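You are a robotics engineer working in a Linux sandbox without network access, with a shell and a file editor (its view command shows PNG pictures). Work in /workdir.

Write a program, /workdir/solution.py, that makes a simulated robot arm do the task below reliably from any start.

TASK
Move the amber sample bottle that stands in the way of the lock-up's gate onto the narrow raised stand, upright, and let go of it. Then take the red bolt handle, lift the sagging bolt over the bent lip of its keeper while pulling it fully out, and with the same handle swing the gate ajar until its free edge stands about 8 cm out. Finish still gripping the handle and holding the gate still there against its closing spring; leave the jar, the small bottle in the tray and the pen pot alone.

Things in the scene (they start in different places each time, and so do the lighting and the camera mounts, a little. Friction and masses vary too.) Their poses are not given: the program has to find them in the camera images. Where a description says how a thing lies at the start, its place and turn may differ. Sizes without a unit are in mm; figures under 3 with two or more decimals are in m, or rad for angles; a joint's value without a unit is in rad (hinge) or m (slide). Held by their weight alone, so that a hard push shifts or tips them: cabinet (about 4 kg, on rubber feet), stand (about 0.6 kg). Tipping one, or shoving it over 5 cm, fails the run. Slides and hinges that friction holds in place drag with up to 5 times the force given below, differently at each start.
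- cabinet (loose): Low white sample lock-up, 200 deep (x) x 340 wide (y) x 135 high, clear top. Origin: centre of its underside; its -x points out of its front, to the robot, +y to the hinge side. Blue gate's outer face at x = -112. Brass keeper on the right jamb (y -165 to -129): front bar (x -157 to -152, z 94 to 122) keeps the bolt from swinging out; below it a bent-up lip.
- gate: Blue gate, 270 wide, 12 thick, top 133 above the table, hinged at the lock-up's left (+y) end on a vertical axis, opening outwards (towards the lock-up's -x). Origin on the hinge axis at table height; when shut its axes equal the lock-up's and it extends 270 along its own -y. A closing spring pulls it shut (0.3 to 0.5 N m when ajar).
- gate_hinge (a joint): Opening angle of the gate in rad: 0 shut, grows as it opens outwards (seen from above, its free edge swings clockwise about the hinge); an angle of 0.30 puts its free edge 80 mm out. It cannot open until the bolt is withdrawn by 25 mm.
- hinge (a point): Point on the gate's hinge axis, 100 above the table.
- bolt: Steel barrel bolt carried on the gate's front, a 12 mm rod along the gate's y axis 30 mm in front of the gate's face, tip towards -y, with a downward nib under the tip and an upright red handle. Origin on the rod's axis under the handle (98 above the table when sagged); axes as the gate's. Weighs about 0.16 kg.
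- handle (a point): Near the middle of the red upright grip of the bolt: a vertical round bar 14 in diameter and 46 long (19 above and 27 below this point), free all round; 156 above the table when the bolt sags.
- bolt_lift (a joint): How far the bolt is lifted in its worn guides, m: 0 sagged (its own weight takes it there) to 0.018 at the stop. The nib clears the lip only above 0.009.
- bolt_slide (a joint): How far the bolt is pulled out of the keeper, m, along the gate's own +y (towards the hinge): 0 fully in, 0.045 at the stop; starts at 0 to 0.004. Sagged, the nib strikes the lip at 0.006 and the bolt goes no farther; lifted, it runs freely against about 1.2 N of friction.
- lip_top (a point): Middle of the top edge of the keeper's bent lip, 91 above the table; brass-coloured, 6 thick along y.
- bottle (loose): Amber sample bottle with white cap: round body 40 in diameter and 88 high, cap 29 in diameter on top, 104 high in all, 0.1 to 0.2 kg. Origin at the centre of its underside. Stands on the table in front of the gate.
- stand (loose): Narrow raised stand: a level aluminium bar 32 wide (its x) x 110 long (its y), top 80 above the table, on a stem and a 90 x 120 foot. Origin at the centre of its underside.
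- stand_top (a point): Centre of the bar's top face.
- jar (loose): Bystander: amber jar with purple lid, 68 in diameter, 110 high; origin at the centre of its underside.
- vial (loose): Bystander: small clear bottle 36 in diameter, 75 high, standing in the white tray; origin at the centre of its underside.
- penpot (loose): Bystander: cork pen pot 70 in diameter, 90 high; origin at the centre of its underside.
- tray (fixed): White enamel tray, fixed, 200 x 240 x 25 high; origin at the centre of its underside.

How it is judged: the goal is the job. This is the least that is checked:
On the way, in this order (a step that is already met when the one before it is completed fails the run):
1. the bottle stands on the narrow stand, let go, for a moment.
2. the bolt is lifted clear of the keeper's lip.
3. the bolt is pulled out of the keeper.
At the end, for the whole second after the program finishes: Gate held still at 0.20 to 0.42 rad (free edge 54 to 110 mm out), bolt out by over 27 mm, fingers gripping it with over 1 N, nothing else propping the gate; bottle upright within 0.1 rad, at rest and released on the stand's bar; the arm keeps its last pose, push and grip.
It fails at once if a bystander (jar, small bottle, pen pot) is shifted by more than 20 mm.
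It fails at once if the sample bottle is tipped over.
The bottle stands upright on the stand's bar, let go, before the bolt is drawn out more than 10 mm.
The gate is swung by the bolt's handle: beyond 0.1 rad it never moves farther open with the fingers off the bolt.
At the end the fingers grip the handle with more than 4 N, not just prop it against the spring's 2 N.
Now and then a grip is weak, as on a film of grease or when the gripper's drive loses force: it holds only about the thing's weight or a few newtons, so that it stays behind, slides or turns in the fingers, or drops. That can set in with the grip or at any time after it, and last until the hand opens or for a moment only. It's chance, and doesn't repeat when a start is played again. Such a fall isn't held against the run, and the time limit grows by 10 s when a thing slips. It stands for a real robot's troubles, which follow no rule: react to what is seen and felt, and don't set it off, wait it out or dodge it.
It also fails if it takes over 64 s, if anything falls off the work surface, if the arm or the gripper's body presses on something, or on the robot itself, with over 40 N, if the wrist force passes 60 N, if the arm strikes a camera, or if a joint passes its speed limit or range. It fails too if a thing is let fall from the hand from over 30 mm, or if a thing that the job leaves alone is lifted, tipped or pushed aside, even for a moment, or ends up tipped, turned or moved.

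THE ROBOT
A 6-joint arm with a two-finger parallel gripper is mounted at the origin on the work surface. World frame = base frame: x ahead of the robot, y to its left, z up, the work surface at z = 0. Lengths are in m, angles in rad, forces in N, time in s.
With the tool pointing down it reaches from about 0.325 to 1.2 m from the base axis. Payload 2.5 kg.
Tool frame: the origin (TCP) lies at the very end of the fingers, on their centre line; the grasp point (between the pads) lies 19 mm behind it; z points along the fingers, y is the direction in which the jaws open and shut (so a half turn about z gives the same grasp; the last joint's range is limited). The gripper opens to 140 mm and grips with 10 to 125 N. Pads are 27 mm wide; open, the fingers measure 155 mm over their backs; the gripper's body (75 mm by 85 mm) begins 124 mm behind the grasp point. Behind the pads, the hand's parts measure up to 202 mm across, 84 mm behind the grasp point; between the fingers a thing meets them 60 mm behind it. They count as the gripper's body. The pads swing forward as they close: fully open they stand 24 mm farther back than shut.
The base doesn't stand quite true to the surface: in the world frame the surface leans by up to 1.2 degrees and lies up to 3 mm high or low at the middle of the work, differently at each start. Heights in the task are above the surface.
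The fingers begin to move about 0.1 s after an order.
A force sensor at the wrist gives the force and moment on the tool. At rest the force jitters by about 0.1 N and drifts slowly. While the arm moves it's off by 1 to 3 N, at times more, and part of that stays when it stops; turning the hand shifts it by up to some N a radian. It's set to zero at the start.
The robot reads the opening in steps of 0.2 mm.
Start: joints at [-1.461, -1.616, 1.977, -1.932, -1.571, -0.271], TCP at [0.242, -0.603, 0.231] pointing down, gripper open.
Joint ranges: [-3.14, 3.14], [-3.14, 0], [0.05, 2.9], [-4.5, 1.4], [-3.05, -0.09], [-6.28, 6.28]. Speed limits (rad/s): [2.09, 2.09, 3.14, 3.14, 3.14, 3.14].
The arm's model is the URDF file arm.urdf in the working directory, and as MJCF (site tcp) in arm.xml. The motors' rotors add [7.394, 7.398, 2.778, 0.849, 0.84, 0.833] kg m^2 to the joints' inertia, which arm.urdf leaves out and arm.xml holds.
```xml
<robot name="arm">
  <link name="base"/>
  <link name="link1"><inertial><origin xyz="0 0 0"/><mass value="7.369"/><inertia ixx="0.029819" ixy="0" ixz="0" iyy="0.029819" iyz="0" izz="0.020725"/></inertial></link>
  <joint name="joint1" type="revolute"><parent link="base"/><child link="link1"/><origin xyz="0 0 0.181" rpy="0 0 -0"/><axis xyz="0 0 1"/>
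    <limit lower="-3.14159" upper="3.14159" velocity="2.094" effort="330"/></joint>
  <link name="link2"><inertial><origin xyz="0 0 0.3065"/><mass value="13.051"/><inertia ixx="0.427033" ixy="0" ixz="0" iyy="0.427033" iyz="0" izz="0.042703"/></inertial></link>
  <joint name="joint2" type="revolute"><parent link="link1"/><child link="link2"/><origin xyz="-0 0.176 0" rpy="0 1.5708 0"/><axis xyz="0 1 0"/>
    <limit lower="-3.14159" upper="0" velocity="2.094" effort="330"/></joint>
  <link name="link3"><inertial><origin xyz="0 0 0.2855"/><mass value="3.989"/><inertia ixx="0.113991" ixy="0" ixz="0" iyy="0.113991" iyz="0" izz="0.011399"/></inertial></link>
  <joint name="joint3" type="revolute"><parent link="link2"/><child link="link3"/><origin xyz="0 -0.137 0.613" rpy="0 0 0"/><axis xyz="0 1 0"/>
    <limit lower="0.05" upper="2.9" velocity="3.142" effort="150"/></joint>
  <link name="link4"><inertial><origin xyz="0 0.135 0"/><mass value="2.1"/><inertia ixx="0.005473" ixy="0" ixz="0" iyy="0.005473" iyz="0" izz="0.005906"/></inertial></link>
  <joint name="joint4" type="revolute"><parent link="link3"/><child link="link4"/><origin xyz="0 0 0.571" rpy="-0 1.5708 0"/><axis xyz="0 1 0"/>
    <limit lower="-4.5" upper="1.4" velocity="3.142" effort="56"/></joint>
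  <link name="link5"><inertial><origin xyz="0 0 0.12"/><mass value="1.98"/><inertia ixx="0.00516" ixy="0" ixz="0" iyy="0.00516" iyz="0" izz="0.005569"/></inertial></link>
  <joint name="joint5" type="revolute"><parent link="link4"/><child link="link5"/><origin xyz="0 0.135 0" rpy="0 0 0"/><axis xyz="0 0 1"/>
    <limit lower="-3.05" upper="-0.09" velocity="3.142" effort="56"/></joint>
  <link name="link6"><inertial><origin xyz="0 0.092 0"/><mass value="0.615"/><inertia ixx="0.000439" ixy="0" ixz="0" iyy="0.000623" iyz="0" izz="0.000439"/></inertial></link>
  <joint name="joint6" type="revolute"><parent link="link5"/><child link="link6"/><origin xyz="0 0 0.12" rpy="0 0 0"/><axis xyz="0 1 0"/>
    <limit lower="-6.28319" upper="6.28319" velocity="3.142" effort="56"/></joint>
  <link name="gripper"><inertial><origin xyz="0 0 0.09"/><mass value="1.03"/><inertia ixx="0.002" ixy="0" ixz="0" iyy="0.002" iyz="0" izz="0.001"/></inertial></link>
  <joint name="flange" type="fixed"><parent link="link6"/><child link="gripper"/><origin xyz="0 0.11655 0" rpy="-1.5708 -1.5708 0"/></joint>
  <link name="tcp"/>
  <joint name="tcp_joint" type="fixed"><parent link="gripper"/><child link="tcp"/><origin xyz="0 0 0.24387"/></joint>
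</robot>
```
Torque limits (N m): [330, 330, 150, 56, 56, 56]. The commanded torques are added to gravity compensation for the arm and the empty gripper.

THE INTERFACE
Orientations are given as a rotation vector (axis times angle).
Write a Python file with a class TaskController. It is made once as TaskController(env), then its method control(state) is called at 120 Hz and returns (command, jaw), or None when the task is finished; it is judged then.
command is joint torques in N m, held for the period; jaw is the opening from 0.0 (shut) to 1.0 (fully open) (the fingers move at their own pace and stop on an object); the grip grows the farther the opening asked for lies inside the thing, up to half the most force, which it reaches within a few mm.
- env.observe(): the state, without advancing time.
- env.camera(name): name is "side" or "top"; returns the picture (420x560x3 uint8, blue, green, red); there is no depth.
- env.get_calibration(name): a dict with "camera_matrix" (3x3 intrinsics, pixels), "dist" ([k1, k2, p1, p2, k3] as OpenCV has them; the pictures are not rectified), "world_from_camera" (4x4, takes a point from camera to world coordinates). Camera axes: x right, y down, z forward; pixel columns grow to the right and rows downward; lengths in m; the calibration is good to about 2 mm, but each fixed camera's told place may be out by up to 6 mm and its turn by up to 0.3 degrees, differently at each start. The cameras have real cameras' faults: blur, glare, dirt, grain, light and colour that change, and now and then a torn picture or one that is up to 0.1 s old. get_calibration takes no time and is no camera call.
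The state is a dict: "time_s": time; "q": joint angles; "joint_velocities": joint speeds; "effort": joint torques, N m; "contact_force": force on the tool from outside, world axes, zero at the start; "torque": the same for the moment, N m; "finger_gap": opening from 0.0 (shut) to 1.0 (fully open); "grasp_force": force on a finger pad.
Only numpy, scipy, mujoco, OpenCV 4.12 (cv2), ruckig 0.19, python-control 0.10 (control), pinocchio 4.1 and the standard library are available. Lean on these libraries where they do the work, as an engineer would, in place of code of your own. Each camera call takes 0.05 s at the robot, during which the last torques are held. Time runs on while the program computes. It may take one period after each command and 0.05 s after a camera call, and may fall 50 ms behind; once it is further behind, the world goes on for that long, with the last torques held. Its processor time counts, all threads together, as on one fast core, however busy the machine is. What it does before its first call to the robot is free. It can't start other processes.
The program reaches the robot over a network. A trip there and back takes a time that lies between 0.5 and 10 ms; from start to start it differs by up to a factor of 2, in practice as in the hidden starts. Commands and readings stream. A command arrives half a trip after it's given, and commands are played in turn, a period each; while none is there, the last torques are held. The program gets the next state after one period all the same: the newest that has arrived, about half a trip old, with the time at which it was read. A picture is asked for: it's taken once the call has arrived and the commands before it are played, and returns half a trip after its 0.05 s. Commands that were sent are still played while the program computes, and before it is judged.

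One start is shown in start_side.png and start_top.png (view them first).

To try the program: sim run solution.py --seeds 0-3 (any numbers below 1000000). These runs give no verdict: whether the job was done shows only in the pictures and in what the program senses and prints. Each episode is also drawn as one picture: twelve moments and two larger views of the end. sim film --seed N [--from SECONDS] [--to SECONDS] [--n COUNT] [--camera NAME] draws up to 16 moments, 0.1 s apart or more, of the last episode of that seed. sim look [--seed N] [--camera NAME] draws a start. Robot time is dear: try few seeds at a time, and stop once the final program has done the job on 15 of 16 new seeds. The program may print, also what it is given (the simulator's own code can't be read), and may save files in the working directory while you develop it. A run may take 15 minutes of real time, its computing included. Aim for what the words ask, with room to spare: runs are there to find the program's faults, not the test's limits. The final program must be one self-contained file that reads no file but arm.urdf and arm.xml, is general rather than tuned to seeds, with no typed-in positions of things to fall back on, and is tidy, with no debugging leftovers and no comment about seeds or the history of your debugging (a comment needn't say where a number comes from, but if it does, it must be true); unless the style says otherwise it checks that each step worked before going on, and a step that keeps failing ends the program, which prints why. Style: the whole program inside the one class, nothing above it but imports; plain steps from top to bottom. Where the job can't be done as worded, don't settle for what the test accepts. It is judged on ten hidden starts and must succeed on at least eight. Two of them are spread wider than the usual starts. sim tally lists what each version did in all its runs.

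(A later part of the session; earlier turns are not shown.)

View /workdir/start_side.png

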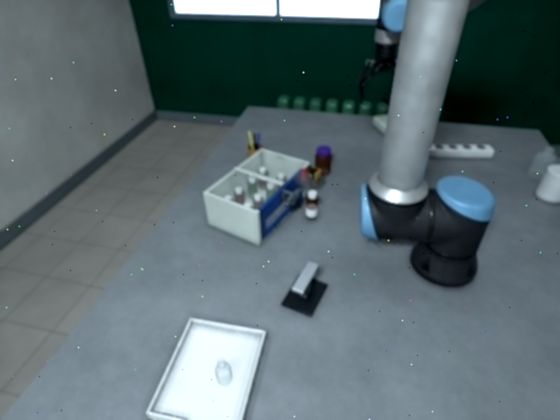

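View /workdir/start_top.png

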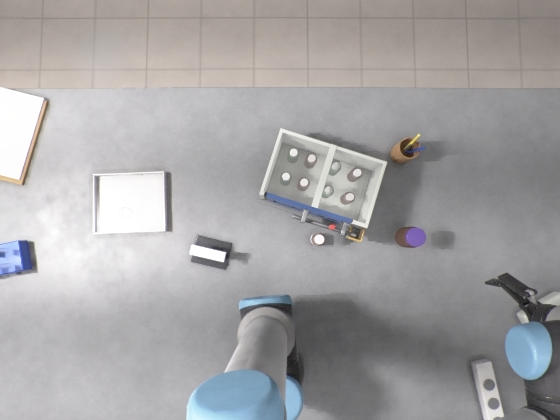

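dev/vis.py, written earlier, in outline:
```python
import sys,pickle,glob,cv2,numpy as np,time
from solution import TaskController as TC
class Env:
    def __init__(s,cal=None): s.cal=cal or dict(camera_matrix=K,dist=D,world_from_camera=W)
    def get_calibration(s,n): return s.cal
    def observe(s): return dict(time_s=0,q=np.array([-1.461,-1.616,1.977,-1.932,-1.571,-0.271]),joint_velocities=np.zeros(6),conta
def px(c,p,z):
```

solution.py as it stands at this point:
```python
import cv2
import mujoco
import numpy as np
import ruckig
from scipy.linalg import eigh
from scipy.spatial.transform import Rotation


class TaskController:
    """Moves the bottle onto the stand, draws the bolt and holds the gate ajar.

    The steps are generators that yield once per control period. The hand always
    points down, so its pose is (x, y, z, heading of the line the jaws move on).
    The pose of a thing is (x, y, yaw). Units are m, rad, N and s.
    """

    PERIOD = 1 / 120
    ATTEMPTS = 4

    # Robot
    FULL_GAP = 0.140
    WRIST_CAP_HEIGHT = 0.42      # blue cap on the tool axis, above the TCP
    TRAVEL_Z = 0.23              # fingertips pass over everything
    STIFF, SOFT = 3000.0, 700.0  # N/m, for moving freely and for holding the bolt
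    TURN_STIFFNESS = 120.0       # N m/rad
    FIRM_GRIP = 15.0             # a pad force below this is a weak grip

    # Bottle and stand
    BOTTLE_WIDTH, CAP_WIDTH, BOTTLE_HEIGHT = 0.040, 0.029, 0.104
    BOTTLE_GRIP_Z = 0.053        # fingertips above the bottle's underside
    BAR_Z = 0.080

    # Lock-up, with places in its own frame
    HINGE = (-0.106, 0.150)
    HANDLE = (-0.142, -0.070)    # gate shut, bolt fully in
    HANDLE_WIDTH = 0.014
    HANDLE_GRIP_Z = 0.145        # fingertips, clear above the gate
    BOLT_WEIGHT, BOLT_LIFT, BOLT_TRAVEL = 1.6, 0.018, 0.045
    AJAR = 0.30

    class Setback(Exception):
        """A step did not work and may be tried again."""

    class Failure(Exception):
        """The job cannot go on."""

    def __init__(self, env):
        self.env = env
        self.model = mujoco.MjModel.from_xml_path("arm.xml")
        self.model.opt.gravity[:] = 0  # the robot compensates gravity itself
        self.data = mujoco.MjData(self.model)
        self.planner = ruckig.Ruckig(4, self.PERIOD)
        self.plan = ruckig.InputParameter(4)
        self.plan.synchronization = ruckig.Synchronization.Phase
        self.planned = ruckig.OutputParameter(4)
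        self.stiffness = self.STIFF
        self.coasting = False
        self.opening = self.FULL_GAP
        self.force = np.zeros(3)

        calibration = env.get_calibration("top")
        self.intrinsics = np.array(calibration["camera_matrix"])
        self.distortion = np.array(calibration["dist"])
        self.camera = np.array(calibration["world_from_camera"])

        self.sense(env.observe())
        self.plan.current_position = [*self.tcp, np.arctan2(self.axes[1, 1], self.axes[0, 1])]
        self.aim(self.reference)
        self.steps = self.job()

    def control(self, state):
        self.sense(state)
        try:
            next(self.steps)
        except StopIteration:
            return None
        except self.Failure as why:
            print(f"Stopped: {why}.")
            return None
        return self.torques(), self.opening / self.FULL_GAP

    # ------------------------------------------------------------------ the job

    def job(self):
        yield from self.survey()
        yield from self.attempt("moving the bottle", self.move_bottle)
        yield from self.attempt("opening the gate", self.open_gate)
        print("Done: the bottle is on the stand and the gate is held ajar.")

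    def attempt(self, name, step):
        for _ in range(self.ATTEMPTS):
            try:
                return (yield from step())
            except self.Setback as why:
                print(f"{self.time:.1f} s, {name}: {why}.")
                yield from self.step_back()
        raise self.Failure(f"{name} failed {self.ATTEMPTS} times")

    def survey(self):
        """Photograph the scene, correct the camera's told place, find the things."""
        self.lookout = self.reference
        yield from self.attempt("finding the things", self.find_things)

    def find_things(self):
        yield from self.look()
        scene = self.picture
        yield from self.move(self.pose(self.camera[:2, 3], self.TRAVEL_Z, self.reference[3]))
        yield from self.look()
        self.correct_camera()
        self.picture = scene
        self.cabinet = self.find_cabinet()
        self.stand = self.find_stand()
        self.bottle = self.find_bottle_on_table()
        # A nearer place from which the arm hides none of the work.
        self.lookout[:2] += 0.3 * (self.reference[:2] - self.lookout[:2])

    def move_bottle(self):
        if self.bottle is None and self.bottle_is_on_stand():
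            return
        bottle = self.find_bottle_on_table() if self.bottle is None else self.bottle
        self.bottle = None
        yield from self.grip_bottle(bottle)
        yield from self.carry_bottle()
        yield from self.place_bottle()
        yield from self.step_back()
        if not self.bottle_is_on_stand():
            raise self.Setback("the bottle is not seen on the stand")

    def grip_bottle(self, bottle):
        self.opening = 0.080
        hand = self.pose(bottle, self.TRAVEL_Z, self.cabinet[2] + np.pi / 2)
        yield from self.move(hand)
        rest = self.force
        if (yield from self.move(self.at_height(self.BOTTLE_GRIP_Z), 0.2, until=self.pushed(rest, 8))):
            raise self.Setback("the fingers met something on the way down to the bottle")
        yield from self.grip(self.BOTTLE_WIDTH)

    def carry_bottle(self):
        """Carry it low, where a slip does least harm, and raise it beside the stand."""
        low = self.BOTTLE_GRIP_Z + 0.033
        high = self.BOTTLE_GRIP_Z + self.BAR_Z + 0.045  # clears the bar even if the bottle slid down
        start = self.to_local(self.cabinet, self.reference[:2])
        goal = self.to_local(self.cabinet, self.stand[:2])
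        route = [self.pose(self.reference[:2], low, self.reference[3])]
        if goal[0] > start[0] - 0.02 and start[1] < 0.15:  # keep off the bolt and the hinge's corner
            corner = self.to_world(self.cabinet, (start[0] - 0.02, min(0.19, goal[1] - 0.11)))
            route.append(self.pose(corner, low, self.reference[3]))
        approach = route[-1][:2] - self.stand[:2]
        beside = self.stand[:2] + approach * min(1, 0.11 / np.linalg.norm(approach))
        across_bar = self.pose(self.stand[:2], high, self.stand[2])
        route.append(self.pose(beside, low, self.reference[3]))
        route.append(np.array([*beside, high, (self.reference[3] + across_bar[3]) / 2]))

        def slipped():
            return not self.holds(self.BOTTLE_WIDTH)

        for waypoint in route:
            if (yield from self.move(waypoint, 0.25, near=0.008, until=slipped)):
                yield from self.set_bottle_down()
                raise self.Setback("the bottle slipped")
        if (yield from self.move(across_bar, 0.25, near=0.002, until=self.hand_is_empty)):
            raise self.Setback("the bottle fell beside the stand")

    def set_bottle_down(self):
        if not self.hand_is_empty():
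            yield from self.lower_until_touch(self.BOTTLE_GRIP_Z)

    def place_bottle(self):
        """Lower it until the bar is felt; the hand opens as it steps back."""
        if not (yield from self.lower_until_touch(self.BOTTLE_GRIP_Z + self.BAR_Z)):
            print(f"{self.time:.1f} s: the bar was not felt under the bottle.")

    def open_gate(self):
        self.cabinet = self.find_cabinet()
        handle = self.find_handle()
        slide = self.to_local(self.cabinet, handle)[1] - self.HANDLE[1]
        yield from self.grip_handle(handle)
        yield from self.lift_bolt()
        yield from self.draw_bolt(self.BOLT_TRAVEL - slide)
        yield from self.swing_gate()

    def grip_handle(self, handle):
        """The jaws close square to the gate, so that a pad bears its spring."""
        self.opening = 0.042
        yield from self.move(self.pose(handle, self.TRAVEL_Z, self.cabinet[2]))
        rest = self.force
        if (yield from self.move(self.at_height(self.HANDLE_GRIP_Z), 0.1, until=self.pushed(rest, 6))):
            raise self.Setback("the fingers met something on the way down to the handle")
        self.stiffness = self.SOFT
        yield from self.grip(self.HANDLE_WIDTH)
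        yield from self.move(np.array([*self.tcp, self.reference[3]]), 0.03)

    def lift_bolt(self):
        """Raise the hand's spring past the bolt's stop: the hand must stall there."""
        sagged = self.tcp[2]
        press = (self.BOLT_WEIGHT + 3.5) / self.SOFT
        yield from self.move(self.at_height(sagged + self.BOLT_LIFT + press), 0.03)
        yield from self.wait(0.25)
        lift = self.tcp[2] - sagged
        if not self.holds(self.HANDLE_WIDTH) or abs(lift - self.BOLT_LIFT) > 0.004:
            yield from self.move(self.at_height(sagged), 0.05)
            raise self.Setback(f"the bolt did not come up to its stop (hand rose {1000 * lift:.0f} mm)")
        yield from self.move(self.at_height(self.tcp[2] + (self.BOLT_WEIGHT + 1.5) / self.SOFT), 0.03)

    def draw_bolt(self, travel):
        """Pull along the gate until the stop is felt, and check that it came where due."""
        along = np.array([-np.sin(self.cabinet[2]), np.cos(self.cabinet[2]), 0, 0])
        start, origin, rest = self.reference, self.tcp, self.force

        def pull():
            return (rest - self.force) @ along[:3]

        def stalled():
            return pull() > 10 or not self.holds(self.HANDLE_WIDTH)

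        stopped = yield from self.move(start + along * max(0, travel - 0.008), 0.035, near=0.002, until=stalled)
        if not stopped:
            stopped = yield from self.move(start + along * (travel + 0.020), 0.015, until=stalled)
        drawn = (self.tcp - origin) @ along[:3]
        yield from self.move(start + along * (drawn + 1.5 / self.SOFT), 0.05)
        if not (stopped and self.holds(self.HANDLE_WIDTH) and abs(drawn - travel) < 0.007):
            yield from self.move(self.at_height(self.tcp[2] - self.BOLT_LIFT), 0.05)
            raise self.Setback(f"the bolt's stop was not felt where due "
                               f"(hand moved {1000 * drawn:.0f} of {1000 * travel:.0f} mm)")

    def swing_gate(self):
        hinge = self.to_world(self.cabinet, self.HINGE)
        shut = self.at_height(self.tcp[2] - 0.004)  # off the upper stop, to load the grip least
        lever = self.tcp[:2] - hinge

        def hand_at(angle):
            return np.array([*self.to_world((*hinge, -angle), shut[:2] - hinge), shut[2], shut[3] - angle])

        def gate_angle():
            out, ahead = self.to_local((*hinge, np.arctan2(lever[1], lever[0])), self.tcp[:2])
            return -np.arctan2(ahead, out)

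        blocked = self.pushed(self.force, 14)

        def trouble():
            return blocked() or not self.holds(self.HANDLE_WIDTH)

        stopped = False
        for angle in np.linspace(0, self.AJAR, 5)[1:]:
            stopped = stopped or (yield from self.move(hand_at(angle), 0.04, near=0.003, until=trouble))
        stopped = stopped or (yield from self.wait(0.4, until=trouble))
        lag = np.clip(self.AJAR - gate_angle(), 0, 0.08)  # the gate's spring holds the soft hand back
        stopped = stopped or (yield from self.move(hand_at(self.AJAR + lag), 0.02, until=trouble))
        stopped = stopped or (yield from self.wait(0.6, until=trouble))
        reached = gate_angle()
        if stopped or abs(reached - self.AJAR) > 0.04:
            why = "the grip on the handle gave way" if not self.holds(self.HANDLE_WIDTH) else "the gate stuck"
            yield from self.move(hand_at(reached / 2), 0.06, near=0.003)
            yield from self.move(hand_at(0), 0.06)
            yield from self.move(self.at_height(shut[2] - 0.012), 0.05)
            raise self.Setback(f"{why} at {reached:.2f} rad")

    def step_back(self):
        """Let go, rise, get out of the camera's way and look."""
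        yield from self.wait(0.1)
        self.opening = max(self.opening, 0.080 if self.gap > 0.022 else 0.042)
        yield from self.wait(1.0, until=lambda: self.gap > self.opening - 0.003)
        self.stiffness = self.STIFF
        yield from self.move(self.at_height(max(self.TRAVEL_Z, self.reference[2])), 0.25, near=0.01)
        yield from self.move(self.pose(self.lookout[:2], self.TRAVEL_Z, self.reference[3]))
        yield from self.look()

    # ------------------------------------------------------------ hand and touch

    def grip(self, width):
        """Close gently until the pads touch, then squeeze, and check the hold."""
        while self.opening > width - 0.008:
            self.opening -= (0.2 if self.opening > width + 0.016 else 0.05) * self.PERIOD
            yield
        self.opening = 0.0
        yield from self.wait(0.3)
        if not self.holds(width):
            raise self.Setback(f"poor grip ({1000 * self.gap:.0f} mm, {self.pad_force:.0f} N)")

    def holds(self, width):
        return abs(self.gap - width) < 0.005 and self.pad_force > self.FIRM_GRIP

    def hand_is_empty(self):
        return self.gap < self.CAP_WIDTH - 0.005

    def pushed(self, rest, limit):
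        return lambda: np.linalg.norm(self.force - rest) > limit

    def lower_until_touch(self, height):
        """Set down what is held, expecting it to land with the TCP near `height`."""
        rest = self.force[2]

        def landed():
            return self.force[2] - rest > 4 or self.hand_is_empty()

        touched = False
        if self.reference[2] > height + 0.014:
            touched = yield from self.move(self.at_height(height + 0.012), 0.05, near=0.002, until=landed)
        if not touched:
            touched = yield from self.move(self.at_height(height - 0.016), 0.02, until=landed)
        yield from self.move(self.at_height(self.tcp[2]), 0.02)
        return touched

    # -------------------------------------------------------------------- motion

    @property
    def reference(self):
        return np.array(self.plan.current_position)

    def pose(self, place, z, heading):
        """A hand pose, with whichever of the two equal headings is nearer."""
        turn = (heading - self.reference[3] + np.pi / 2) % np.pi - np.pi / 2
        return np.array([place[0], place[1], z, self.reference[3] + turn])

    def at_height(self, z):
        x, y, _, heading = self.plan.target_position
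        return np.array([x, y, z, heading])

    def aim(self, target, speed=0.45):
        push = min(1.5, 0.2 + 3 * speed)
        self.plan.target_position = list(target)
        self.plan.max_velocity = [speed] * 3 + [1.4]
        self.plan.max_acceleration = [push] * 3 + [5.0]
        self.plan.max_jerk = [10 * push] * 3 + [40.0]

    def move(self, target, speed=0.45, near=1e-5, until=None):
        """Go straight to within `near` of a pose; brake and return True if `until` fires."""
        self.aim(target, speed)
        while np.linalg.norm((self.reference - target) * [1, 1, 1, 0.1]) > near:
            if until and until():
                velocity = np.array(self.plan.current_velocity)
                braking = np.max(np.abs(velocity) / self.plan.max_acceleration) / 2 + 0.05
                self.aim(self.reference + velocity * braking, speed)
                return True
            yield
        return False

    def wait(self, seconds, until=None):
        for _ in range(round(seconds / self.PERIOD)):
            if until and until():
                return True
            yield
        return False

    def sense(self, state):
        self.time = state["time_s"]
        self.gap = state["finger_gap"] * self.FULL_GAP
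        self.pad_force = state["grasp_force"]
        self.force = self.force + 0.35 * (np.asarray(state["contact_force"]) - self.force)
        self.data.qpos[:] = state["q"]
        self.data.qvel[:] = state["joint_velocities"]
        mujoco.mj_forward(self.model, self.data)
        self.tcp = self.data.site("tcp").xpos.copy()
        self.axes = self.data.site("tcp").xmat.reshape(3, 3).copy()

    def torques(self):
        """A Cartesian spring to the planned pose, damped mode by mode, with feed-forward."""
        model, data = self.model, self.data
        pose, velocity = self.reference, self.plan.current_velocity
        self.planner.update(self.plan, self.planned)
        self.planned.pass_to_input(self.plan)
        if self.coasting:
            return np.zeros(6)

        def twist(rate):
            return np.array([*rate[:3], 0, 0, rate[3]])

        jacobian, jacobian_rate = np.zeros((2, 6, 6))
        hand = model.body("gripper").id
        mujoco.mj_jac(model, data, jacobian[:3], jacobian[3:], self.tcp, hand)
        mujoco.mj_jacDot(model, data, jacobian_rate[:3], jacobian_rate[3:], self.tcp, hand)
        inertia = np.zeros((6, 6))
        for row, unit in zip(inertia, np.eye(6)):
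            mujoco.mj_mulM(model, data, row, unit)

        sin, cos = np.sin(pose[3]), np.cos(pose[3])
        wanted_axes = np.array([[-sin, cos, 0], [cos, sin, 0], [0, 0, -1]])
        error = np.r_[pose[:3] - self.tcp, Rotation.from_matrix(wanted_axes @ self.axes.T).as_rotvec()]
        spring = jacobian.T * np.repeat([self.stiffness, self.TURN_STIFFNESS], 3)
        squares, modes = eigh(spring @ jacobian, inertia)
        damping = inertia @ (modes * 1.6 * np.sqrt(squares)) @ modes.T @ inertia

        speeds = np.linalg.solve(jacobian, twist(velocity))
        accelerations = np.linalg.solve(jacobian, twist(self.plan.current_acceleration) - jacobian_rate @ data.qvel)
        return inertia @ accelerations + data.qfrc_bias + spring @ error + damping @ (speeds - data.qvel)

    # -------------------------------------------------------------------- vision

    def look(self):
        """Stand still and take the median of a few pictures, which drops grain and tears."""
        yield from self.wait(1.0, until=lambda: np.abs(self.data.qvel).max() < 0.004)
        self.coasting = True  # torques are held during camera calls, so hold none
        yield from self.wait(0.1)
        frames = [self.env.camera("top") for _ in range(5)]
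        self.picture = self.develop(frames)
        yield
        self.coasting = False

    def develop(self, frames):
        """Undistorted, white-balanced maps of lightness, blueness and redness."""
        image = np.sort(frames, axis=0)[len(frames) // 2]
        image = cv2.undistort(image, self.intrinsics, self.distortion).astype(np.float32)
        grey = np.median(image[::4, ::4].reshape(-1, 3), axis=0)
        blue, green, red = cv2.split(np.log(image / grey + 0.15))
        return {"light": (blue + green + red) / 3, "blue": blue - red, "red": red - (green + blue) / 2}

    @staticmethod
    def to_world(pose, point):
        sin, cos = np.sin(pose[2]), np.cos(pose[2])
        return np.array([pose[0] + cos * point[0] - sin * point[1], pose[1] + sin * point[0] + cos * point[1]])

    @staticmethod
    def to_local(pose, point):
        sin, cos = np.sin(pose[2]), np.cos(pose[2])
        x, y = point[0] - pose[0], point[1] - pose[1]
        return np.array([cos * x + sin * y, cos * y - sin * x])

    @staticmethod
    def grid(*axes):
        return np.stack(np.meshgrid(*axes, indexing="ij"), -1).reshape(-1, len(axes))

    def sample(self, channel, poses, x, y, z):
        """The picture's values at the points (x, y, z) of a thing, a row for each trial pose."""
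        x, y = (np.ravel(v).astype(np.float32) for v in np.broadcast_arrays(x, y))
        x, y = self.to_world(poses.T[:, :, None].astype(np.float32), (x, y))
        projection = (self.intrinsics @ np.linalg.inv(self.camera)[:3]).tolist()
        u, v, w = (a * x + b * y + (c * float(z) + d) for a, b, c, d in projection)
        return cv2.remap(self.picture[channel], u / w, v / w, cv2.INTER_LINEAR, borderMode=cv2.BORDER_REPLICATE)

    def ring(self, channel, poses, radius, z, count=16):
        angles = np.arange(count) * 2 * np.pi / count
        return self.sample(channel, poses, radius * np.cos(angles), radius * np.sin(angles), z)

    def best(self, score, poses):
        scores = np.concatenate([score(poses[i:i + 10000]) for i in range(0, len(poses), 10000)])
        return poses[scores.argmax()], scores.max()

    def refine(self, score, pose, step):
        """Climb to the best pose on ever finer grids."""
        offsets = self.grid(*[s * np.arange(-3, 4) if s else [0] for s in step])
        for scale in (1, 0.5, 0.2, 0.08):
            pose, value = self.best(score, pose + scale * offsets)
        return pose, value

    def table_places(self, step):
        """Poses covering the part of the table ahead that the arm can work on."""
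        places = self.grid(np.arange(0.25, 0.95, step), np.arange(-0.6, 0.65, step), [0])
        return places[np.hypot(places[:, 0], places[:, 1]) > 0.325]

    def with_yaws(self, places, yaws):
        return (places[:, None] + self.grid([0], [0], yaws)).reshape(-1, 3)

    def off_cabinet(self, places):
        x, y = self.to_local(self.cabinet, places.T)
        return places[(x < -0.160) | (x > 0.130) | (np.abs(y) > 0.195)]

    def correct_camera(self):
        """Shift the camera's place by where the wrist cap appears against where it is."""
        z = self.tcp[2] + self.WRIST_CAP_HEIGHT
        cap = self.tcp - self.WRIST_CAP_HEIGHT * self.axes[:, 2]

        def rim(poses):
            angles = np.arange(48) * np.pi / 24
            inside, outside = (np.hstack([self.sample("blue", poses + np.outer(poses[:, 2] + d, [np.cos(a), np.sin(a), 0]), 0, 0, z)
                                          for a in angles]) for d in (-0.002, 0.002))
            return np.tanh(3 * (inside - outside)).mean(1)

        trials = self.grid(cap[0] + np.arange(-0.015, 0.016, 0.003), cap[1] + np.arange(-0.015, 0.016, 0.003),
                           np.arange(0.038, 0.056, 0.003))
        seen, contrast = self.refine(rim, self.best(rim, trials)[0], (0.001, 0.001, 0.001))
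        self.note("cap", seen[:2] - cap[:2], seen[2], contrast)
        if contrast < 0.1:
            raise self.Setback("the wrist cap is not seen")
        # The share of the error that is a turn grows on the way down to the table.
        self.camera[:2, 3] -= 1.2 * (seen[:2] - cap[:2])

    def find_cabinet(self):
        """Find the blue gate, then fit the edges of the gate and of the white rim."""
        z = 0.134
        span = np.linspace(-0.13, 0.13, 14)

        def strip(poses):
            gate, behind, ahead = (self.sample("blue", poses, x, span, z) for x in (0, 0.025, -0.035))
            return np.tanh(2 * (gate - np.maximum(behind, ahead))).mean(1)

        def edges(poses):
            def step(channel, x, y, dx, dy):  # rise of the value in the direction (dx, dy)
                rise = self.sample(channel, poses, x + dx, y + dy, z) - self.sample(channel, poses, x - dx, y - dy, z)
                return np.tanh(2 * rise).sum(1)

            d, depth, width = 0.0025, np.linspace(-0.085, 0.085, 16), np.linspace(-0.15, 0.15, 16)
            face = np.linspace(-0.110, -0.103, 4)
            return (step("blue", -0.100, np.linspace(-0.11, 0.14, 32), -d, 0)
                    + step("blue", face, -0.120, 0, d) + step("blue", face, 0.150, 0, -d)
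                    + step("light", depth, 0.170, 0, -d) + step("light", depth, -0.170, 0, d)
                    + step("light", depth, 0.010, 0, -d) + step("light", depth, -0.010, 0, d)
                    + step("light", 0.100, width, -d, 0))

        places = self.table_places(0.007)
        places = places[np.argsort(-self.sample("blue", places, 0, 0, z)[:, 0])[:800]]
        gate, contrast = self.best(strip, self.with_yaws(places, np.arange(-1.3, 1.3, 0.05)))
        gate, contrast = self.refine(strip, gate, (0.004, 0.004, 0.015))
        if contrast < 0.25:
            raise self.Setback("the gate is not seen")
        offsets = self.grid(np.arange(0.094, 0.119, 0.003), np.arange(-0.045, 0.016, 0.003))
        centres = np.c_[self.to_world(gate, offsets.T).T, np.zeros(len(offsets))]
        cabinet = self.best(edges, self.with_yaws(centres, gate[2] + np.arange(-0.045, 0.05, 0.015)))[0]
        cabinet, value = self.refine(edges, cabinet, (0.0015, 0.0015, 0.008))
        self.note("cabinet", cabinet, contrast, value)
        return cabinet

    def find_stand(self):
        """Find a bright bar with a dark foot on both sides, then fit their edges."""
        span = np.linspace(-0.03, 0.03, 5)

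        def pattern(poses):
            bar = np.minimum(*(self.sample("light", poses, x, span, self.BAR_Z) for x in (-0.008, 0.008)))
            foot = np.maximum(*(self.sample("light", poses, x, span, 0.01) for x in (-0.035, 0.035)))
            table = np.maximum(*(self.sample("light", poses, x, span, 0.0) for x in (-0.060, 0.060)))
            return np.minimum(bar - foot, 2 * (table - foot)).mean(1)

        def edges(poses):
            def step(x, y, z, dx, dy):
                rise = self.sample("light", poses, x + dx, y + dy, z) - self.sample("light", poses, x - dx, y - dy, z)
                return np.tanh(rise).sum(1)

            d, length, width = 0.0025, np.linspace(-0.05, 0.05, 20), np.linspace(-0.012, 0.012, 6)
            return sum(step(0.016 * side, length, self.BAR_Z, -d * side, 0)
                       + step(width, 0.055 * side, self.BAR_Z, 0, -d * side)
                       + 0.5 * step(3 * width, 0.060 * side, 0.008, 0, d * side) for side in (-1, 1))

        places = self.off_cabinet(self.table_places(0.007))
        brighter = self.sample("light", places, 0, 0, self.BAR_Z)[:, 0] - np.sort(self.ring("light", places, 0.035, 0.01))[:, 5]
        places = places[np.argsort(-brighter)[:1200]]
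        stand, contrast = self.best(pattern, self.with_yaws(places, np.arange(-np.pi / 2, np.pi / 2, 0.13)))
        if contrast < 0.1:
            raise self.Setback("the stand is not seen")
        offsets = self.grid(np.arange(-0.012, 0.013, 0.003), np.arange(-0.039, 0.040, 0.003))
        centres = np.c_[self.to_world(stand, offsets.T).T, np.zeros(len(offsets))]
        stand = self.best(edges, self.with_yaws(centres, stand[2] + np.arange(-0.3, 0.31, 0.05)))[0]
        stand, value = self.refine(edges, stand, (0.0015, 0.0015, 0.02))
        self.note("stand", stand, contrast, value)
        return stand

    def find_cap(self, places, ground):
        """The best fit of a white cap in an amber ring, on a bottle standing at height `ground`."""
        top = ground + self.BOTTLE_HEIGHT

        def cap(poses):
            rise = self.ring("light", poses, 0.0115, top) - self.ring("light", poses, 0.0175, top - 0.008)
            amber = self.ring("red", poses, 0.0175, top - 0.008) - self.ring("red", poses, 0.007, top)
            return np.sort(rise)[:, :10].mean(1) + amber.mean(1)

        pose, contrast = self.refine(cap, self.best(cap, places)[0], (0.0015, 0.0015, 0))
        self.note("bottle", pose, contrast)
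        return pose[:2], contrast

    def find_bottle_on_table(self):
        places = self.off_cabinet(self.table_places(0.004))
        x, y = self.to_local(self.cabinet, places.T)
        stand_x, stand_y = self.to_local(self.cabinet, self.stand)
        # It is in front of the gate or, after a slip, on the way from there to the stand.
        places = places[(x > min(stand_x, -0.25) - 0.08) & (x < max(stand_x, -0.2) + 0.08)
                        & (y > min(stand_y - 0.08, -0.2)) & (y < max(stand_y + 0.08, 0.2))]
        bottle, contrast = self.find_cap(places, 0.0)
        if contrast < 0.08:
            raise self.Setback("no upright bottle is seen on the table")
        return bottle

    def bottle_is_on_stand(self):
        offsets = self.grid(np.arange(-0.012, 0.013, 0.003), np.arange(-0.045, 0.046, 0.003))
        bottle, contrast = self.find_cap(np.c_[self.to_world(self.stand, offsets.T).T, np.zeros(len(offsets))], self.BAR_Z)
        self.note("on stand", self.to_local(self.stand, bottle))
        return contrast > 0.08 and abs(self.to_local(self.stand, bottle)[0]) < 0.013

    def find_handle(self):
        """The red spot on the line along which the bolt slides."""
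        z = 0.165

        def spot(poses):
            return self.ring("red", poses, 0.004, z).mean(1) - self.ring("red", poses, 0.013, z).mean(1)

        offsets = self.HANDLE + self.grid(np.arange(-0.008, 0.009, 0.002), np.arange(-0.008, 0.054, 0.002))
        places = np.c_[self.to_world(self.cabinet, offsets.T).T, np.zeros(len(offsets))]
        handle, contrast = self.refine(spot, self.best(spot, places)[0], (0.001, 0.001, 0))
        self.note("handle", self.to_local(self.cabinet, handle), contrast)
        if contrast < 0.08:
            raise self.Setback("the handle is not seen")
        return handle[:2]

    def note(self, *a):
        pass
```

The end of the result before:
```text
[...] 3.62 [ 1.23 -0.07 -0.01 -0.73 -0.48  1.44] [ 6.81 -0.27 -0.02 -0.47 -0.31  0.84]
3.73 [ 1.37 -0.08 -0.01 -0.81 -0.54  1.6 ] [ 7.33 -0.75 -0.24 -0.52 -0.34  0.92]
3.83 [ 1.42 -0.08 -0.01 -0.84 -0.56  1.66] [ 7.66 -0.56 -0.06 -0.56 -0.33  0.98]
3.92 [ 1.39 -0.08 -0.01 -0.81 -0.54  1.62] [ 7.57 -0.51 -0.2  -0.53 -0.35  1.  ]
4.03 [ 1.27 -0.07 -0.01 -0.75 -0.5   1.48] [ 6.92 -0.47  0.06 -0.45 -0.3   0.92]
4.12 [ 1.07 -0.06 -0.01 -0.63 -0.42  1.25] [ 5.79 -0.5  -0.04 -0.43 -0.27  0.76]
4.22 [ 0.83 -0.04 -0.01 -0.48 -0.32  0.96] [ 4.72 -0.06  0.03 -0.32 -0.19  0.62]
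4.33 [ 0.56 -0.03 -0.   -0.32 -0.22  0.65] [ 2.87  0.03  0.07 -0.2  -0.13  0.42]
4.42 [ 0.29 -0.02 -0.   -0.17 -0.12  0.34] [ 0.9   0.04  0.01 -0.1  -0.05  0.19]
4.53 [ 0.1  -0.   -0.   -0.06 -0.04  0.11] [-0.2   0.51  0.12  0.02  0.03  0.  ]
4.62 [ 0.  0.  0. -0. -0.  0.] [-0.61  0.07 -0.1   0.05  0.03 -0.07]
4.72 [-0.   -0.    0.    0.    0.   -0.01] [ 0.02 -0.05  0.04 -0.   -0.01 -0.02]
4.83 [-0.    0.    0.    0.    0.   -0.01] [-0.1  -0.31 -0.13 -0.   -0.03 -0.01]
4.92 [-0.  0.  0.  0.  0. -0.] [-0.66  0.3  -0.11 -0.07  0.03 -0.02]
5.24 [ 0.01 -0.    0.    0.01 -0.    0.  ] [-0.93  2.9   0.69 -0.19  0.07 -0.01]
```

```bash
cd /workdir; cat > /tmp/edit.py <<'E'
s=open('solution.py').read()
a=s.index("    PERIOD = 1 / 120"); b=s.index("    # -------------------------------------------------------------------- vision")
new='''    PERIOD = 1 / 120
    ATTEMPTS = 4

    # Robot
    FULL_GAP = 0.140
    WRIST_CAP_HEIGHT = 0.42      # blue cap on the tool axis, above the TCP
    TRAVEL_Z = 0.23              # fingertips pass over everything
    LOOKOUT = (0.45, -0.46)      # here the arm is out of the top camera's way
    SERVO_RATE = 18.0            # rad/s, for free moves
    SPRING = 700.0               # N/m, for moves with the bolt in the hand
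    TURN_SPRINGS = (300.0, 300.0, 120.0)
    FIRM_GRIP = 15.0             # a pad force below this is a weak grip

    # Bottle and stand
    BOTTLE_WIDTH, CAP_WIDTH, BOTTLE_HEIGHT = 0.040, 0.029, 0.104
    BOTTLE_GRIP_Z = 0.055        # fingertips above the bottle's underside
    BAR_Z = 0.080

    # Lock-up, with places in its own frame
    HINGE = np.array([-0.106, 0.150])
    HANDLE = np.array([-0.142, -0.070])  # gate shut, bolt fully in
    HANDLE_WIDTH = 0.014
    HANDLE_GRIP_Z = 0.145        # fingertips, clear above the gate
    BOLT_WEIGHT, BOLT_LIFT, BOLT_TRAVEL = 1.6, 0.018, 0.045
    AJAR = 0.30

    class Setback(Exception):
        """A step did not work and may be tried again."""

    class Failure(Exception):
        """The job cannot go on."""

    def __init__(self, env):
        self.env = env
        self.model = mujoco.MjModel.from_xml_path("arm.xml")
        self.model.opt.gravity[:] = 0  # the robot compensates gravity itself
        self.data = mujoco.MjData(self.model)
        self.planner = ruckig.Ruckig(4, self.PERIOD)
        self.plan = ruckig.InputParameter(4)
        self.plan.synchronization = ruckig.Synchronization.Phase
        self.planned = ruckig.OutputParameter(4)
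        self.mode = "stiff"
        self.opening = self.FULL_GAP
        self.force = np.zeros(3)

        calibration = env.get_calibration("top")
        self.intrinsics = np.array(calibration["camera_matrix"])
        self.distortion = np.array(calibration["dist"])
        self.camera = np.array(calibration["world_from_camera"])

        self.sense(env.observe())
        self.plan.current_position = [*self.tcp, np.arctan2(self.axes[1, 1], self.axes[0, 1])]
        self.aim(self.reference, 0.1)
        self.steps = self.job()

    def control(self, state):
        self.sense(state)
        try:
            next(self.steps)
        except StopIteration:
            return None
        except self.Failure as why:
            print(f"Stopped: {why}.")
            return None
        return self.torques(), self.opening / self.FULL_GAP

    # ------------------------------------------------------------------- the job

    def job(self):
        yield from self.look()
        yield from self.attempt("checking the camera", self.check_camera)
        yield from self.attempt("finding the things", self.find_things)
        yield from self.attempt("moving the bottle", self.move_bottle)
        yield from self.attempt("opening the gate", self.open_gate)
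        print("Done: the bottle is on the stand and the gate is held ajar.")

    def attempt(self, name, step):
        """Do a step; after a setback let go, look afresh and do it again."""
        for _ in range(self.ATTEMPTS):
            try:
                return (yield from step())
            except self.Setback as why:
                print(f"{self.time:.1f} s, {name}: {why}.")
                yield from self.step_back()
        raise self.Failure(f"{name} failed {self.ATTEMPTS} times")

    def check_camera(self):
        """Show the wrist's cap to the top camera and correct the camera's told place."""
        scene = self.picture
        yield from self.travel(self.camera[:2, 3], self.reference[3])
        yield from self.look()
        # The share of the error that is a turn grows on the way down to the table.
        self.camera[:2, 3] -= 1.2 * self.find_wrist_cap_error()
        self.picture = scene

    def find_things(self):
        self.cabinet = self.find_cabinet()
        yield
        self.stand = self.find_stand()
        self.bare_stand = self.picture

    def move_bottle(self):
        if self.bottle_is_on_stand():  # it may have slipped onto the bar in the last attempt
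            return
        yield from self.grip_bottle(self.find_bottle_on_table())
        yield from self.carry_bottle()
        yield from self.set_down(self.BAR_Z)
        yield from self.step_back()
        if not self.bottle_is_on_stand():
            raise self.Setback("the bottle is not seen on the stand")

    def grip_bottle(self, bottle):
        """The jaws close along the gate, which keeps the hand clear of the bolt."""
        self.opening = 0.080
        yield from self.travel(bottle, self.cabinet[2] + np.pi / 2)
        if (yield from self.move(self.at_height(self.BOTTLE_GRIP_Z), 0.2, self.pushed(10))):
            raise self.Setback("the fingers met something on the way down to the bottle")
        yield from self.grip(self.BOTTLE_WIDTH)

    def carry_bottle(self):
        """Bring it over the bar with the jaws across the bar, so that they centre it."""
        z = self.BOTTLE_GRIP_Z + self.BAR_Z + 0.042  # clears the bar even if the bottle slides a little
        over_bar = self.pose(self.stand, z, self.stand[2])
        route = [self.at_height(z), over_bar]
        start = self.to_local(self.cabinet, self.reference)
        goal = self.to_local(self.cabinet, self.stand)
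        corner = (-0.185, 0.19)
        if start[1] < corner[1] and np.interp(corner[1], (start[1], goal[1]), (start[0], goal[0])) > corner[0]:
            route.insert(1, self.pose(self.to_world(self.cabinet, corner), z, self.reference[3]))

        for waypoint in route:
            if (yield from self.move(waypoint, 0.3, lambda: not self.holds(self.BOTTLE_WIDTH))):
                break
        else:
            return
        if self.hand_is_empty():
            raise self.Setback("the bottle slipped out of the fingers")
        if np.linalg.norm(self.reference[:2] - self.stand[:2]) > 0.105:
            yield from self.set_down(0.0)
            raise self.Setback("the grip on the bottle gave way, so it was set down")
        print(f"{self.time:.1f} s: the grip on the bottle gave way over the stand.")
        if self.gap < self.BOTTLE_WIDTH - 0.005:  # it now hangs lower, by its cap
            over_bar[2] += 0.02
            yield from self.move(self.at_height(over_bar[2]), 0.2)
        yield from self.move(over_bar, 0.2)

    def set_down(self, ground):
        """Lower the bottle until the surface at height `ground` is felt."""
        due = ground + self.BOTTLE_GRIP_Z
        if self.reference[2] > due + 0.07:
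            yield from self.move(self.at_height(due + 0.055), 0.25, self.hand_is_empty)
        rest = self.force[2]
        yield from self.move(self.at_height(min(due, self.reference[2]) - 0.016), 0.03,
                             lambda: self.force[2] - rest > 4.5 or self.hand_is_empty())
        yield from self.move(self.at_height(self.tcp[2]), 0.03)

    def open_gate(self):
        self.cabinet = self.find_cabinet()
        handle = self.find_handle()
        slide = self.to_local(self.cabinet, handle)[1] - self.HANDLE[1]
        yield from self.grip_handle(handle)
        try:
            yield from self.lift_bolt()
            yield from self.draw_bolt(self.BOLT_TRAVEL - slide)
            yield from self.swing_gate()
        except self.Setback:
            yield from self.lower_bolt()
            raise

    def grip_handle(self, handle):
        """The jaws close square to the gate, so that a pad bears the gate's spring."""
        self.opening = 0.042
        yield from self.travel(handle, self.cabinet[2])
        if (yield from self.move(self.at_height(self.HANDLE_GRIP_Z), 0.1, self.pushed(10))):
            raise self.Setback("the fingers met something on the way down to the handle")
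        self.mode = "soft"
        yield from self.grip(self.HANDLE_WIDTH)
        yield from self.move(np.array([*self.tcp, self.reference[3]]), 0.03)

    def lift_bolt(self):
        """Lift it to its upper stop and keep it lightly there."""
        lift = yield from self.pull_to_stop(np.array([0, 0, 1]), self.BOLT_LIFT, self.BOLT_WEIGHT + 3.5, self.BOLT_WEIGHT + 1.5)
        # It has only half as far to go if an earlier attempt left the nib on the lip.
        if not 0.005 < lift < self.BOLT_LIFT + 0.005:
            raise self.Setback(f"the hand rose {1000 * lift:.0f} mm to the bolt's upper stop")

    def draw_bolt(self, travel):
        """Pull it along the gate to its outer stop, which must come where it is due."""
        along = np.array([-np.sin(self.cabinet[2]), np.cos(self.cabinet[2]), 0])
        drawn = yield from self.pull_to_stop(along, travel, 8.5, 1.0)
        if abs(drawn - travel) > 0.008:
            raise self.Setback(f"the bolt stopped after {1000 * drawn:.0f} of {1000 * travel:.0f} mm")

    def swing_gate(self):
        """Turn the hand about the hinge, then check that the gate stays ajar in a firm grip."""
        lever = self.HANDLE + (0, self.BOLT_TRAVEL) - self.HINGE
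        hinge = self.to_world((*self.tcp[:2], self.cabinet[2]), -lever)
        shut = self.at_height(self.tcp[2] - 0.004)  # with the bolt off its upper stop
        blocked = self.pushed(14)

        def hand_at(angle):
            return np.array([*self.to_world((*hinge, -angle), shut[:2] - hinge), shut[2], shut[3] - angle])

        def gate_angle():
            x, y = self.to_local((*hinge, self.cabinet[2] + np.arctan2(lever[1], lever[0])), self.tcp)
            return -np.arctan2(y, x)

        def trouble():
            return blocked() or not self.holds(self.HANDLE_WIDTH)

        stopped = (yield from self.move(hand_at(self.AJAR), 0.04, trouble)) or (yield from self.wait(0.3, trouble))
        if not stopped:
            lag = np.clip(self.AJAR - gate_angle(), 0, 0.08)  # the gate's spring holds the soft hand back
            stopped = (yield from self.move(hand_at(self.AJAR + lag), 0.02, trouble)) or (yield from self.wait(0.6, trouble))
        reached = gate_angle()
        if stopped or abs(reached - self.AJAR) > 0.04:
            why = "the gate stuck" if self.holds(self.HANDLE_WIDTH) else "the grip on the handle gave way"
            if self.gap > self.HANDLE_WIDTH / 2:
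                yield from self.move(hand_at(0), 0.06)
            raise self.Setback(f"{why} at {reached:.2f} rad")
        print(f"The gate stands at {reached:.2f} rad; the pads press with {self.pad_force:.0f} N.")

    def lower_bolt(self):
        if self.gap > self.HANDLE_WIDTH / 2:
            yield from self.move(self.at_height(self.HANDLE_GRIP_Z), 0.04, lambda: self.tension()[2] < -2)

    def step_back(self):
        """Let go, rise, get out of the camera's way and look."""
        self.opening = max(self.opening, 0.042 if self.mode == "soft" else 0.080)
        yield from self.wait(1.0, lambda: self.gap > self.opening - 0.003)
        self.plan.current_position = self.plan.target_position = [*self.tcp, self.reference[3]]
        self.mode = "stiff"
        yield from self.move(self.at_height(self.TRAVEL_Z), 0.3)
        yield from self.travel(self.LOOKOUT, self.reference[3])
        yield from self.look()

    # ------------------------------------------------------------ hand and touch

    def grip(self, width):
        """Close gently until the pads touch, then squeeze; take a weak grip anew."""
        for _ in range(2):
            while self.opening > width - 0.008:
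                self.opening -= (0.2 if self.opening > width + 0.016 else 0.05) * self.PERIOD
                yield
            self.opening = 0.0
            yield from self.wait(0.3)
            if self.holds(width):
                return
            print(f"{self.time:.1f} s: poor grip ({1000 * self.gap:.0f} mm, {self.pad_force:.0f} N), opening again.")
            self.opening = width + 0.028
            yield from self.wait(0.4)
        raise self.Setback("no firm grip")

    def holds(self, width):
        return -0.007 < self.gap - width < 0.004 and self.pad_force > self.FIRM_GRIP

    def hand_is_empty(self):
        return self.gap < self.CAP_WIDTH - 0.008

    def pushed(self, limit):
        """A test for the wrist force having changed by more than `limit` from now."""
        rest = self.force
        return lambda: np.linalg.norm(self.force - rest) > limit

    def tension(self):
        """The force with which the soft hand pulls."""
        return self.SPRING * (self.reference[:3] - self.tcp)

    def pull_to_stop(self, direction, distance, limit, keep):
        """Pull the handle until it resists with `limit`, ease off to `keep`, return how far it came."""
        start, origin = self.reference, self.tcp
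        start[:3] += direction * (direction @ (origin - start[:3]))
        line = np.append(direction, 0)

        def stalled():
            return self.tension() @ direction > limit or not self.holds(self.HANDLE_WIDTH)

        stopped = distance > 0.025 and (yield from self.move(start + line * (distance - 0.002), 0.035, stalled))
        stopped = stopped or (yield from self.move(start + line * (distance + 0.010 + limit / self.SPRING), 0.018, stalled))
        moved = direction @ (self.tcp - origin)
        yield from self.move(start + line * (moved + keep / self.SPRING), 0.05)
        if not (stopped and self.holds(self.HANDLE_WIDTH)):
            raise self.Setback("the handle slipped in the fingers")
        return moved

    # -------------------------------------------------------------------- motion

    @property
    def reference(self):
        return np.array(self.plan.current_position)

    def pose(self, place, z, heading):
        """A hand pose, with whichever of the two equal headings is nearer."""
        turn = (heading - self.reference[3] + np.pi / 2) % np.pi - np.pi / 2
        return np.array([place[0], place[1], z, self.reference[3] + turn])

    def at_height(self, z):
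        x, y, _, heading = self.reference
        return np.array([x, y, z, heading])

    def travel(self, place, heading):
        """Go to above a place, bending the way outwards if it would pass close to the base."""
        goal = self.pose(place, self.TRAVEL_Z, heading)
        way = np.linspace(self.reference, goal, 21)
        radii = np.hypot(way[:, 0], way[:, 1])
        if radii.min() < min(0.36, radii[0], radii[-1]):
            bend = way[radii.argmin()]
            bend[:2] *= 0.42 / radii.min()
            yield from self.move(bend, 0.45)
        yield from self.move(goal, 0.45)

    def aim(self, target, speed):
        acceleration = min(1.5, 0.3 + 3 * speed)
        self.plan.control_interface = ruckig.ControlInterface.Position
        self.plan.target_position = list(target)
        self.plan.max_velocity = [speed] * 3 + [1.4]
        self.plan.max_acceleration = [acceleration] * 3 + [5.0]
        self.plan.max_jerk = [12 * acceleration] * 3 + [40.0]

    def move(self, target, speed, until=None):
        """Go straight to a pose; brake and return True if the test `until` fires first."""
        self.aim(target, speed)
        while np.abs(self.reference - target).max() > 1e-7:
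            if until and until():
                self.plan.control_interface = ruckig.ControlInterface.Velocity
                while np.abs(self.plan.current_velocity).max() > 1e-7:
                    yield
                self.aim(self.reference, speed)
                return True
            yield
        return False

    def wait(self, seconds, until=None):
        for _ in range(round(seconds / self.PERIOD)):
            if until and until():
                return True
            yield
        return False

    def sense(self, state):
        self.time = state["time_s"]
        self.gap = state["finger_gap"] * self.FULL_GAP
        self.pad_force = state["grasp_force"]
        self.force = self.force + 0.35 * (np.asarray(state["contact_force"]) - self.force)
        self.data.qpos[:] = state["q"]
        self.data.qvel[:] = state["joint_velocities"]
        mujoco.mj_forward(self.model, self.data)
        self.tcp = self.data.site("tcp").xpos.copy()
        self.axes = self.data.site("tcp").xmat.reshape(3, 3).copy()

    def torques(self):
        """Advance the plan and follow it, stiffly by computed torque or softly on a spring."""
        pose, velocity = self.reference, self.plan.current_velocity
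        self.planner.update(self.plan, self.planned)
        self.planned.pass_to_input(self.plan)
        if self.mode == "idle":
            return np.zeros(6)

        model, data, hand = self.model, self.data, self.model.body("gripper").id
        jacobian, jacobian_rate, inertia = np.zeros((3, 6, 6))
        mujoco.mj_jac(model, data, jacobian[:3], jacobian[3:], self.tcp, hand)
        mujoco.mj_jacDot(model, data, jacobian_rate[:3], jacobian_rate[3:], self.tcp, hand)
        mujoco.mj_fullM(model, data, inertia)

        def twist(rate):
            return np.array([*rate[:3], 0, 0, rate[3]])

        sin, cos = np.sin(pose[3]), np.cos(pose[3])
        wanted_axes = np.array([[-sin, cos, 0], [cos, sin, 0], [0, 0, -1]])
        error = np.r_[pose[:3] - self.tcp, Rotation.from_matrix(wanted_axes @ self.axes.T).as_rotvec()]
        joint_error, joint_speed, joint_acceleration = np.linalg.solve(
            jacobian, np.c_[error, twist(velocity), twist(self.plan.current_acceleration) - jacobian_rate @ data.qvel]).T

        if self.mode == "soft":
            stiffness = (jacobian.T * [*[self.SPRING] * 3, *self.TURN_SPRINGS]) @ jacobian
        else:
            stiffness = inertia * self.SERVO_RATE ** 2
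        squared_rates, modes = eigh(stiffness, inertia)
        damping = inertia @ (modes * 1.6 * np.sqrt(squared_rates)) @ modes.T @ inertia
        return (inertia @ joint_acceleration + data.qfrc_bias
                + stiffness @ joint_error + damping @ (joint_speed - data.qvel))

'''
s=s[:a]+new+s[b:]
s=s.replace('''        yield from self.wait(1.0, until=lambda: np.abs(self.data.qvel).max() < 0.004)
        self.coasting = True  # torques are held during camera calls, so hold none
        yield from self.wait(0.1)
''','''        yield from self.wait(0.2)
        self.mode = "idle"  # torques are held during camera calls, so hold none
        yield from self.wait(0.05)
''').replace("        self.coasting = False\n",'        self.mode = "stiff"\n')
s=s.replace('''    def correct_camera(self):
        """Shift the camera's place by where the wrist cap appears against where it is."""''','''    def find_wrist_cap_error(self):
        """Where the wrist's round blue cap appears, less where it is."""''')
s=s.replace('''        # The share of the error that is a turn grows on the way down to the table.
        self.camera[:2, 3] -= 1.2 * (seen[:2] - cap[:2])
''','''        return seen[:2] - cap[:2]
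''')
s=s.replace('''        return contrast > 0.08 and abs(self.to_local(self.stand, bottle)[0]) < 0.013
''','''        now, self.picture = self.picture, self.bare_stand
        bare = self.cap_score(np.array([[*bottle, 0]]), self.BAR_Z)[0]
        self.picture = now
        self.note("on stand", self.to_local(self.stand, bottle), contrast, bare)
        return contrast - bare > 0.06 and abs(self.to_local(self.stand, bottle)[0]) < 0.013
''').replace('''        self.note("on stand", self.to_local(self.stand, bottle))
''','')
a=s.index("    def find_cap("); b=s.index("        self.note(\"bottle\"")
s=s[:a]+'''    def cap_score(self, poses, ground):
        """How well a white cap in an amber ring fits, for a bottle standing at height `ground`."""
        top = ground + self.BOTTLE_HEIGHT
        rise = self.ring("light", poses, 0.0115, top) - self.ring("light", poses, 0.0175, top - 0.008)
        amber = self.ring("red", poses, 0.0175, top - 0.008) - self.ring("red", poses, 0.007, top)
        return np.sort(rise)[:, :10].mean(1) + amber.mean(1)

    def find_cap(self, places, ground):
        def cap(poses):
            return self.cap_score(poses, ground)

        pose, contrast = self.refine(cap, self.best(cap, places)[0], (0.0015, 0.0015, 0))
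'''+s[b:]
open('solution.py','w').write(s)
E
python /tmp/edit.py
cat > dev/fake.py <<'E'
# dry run of the motion code on the bare arm model, no contacts
import sys; sys.path[:0]=['.','dev']
from vis import *
import mujoco
m=mujoco.MjModel.from_xml_path('arm.xml'); m.opt.gravity[:]=0; m.opt.timestep=1/960; m.dof_damping[:]=.73*m.dof_armature; d=mujoco.MjData(m); d.qpos[:]=Env().observe()['q']
c=TC(Env())
def job():
    yield from c.travel((.45,0),0.3); yield from c.wait(.2); print(d.time,c.reference,c.tcp,d.qvel)
    t=d.time; print((yield from c.move(c.pose((.3,.2),.2,1.2),.3,lambda:d.time>t+.5))); print(d.time-t,c.reference,c.tcp)
    yield from c.travel((.29,.2),0); yield from c.travel(c.LOOKOUT,0); print(d.time,c.reference,c.tcp)
    c.mode='soft'; yield from c.move(c.at_height(.15),.04); yield from c.wait(.3); print(d.time,c.reference,c.tcp)
c.steps=job(); buf=[np.zeros(6)]*2; E=[];V=[];T=[]
while 1:
    t=time.process_time(); r=c.control(dict(time_s=d.time,q=d.qpos.copy(),joint_velocities=d.qvel.copy(),contact_force=np.zeros(3),finger_gap=1,grasp_force=0)); T.append(time.process_time()-t)
    if r is None: break
    buf.append(r[0]); d.qfrc_applied[:]=buf.pop(0); mujoco.mj_step(m,d,8); E.append(np.abs(c.reference[:3]-c.tcp)); V.append(abs(d.qvel))
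print(np.max(E,0),np.max(V,0),np.mean(T))
E
python dev/fake.py
```

```text
1.9249999999999707 [ 0.45   -0.      0.23   -2.8416] [ 0.45 -0.    0.23] [ 0.0005  0.0001 -0.0001 -0.0001 -0.      0.0006]
True
0.9166666666666148 [ 0.3404  0.1506  0.2091 -2.1299] [0.3406 0.1503 0.2092]
6.23333333333306 [ 0.45   -0.46    0.23   -3.1416] [ 0.45   -0.4594  0.23  ]
8.708333333333522 [ 0.45   -0.46    0.15   -3.1416] [ 0.4499 -0.4599  0.1502]
[0.0033 0.0044 0.0008] [1.1667 0.6077 0.505  0.3401 0.0024 1.5591] 0.00013240434894837554
```

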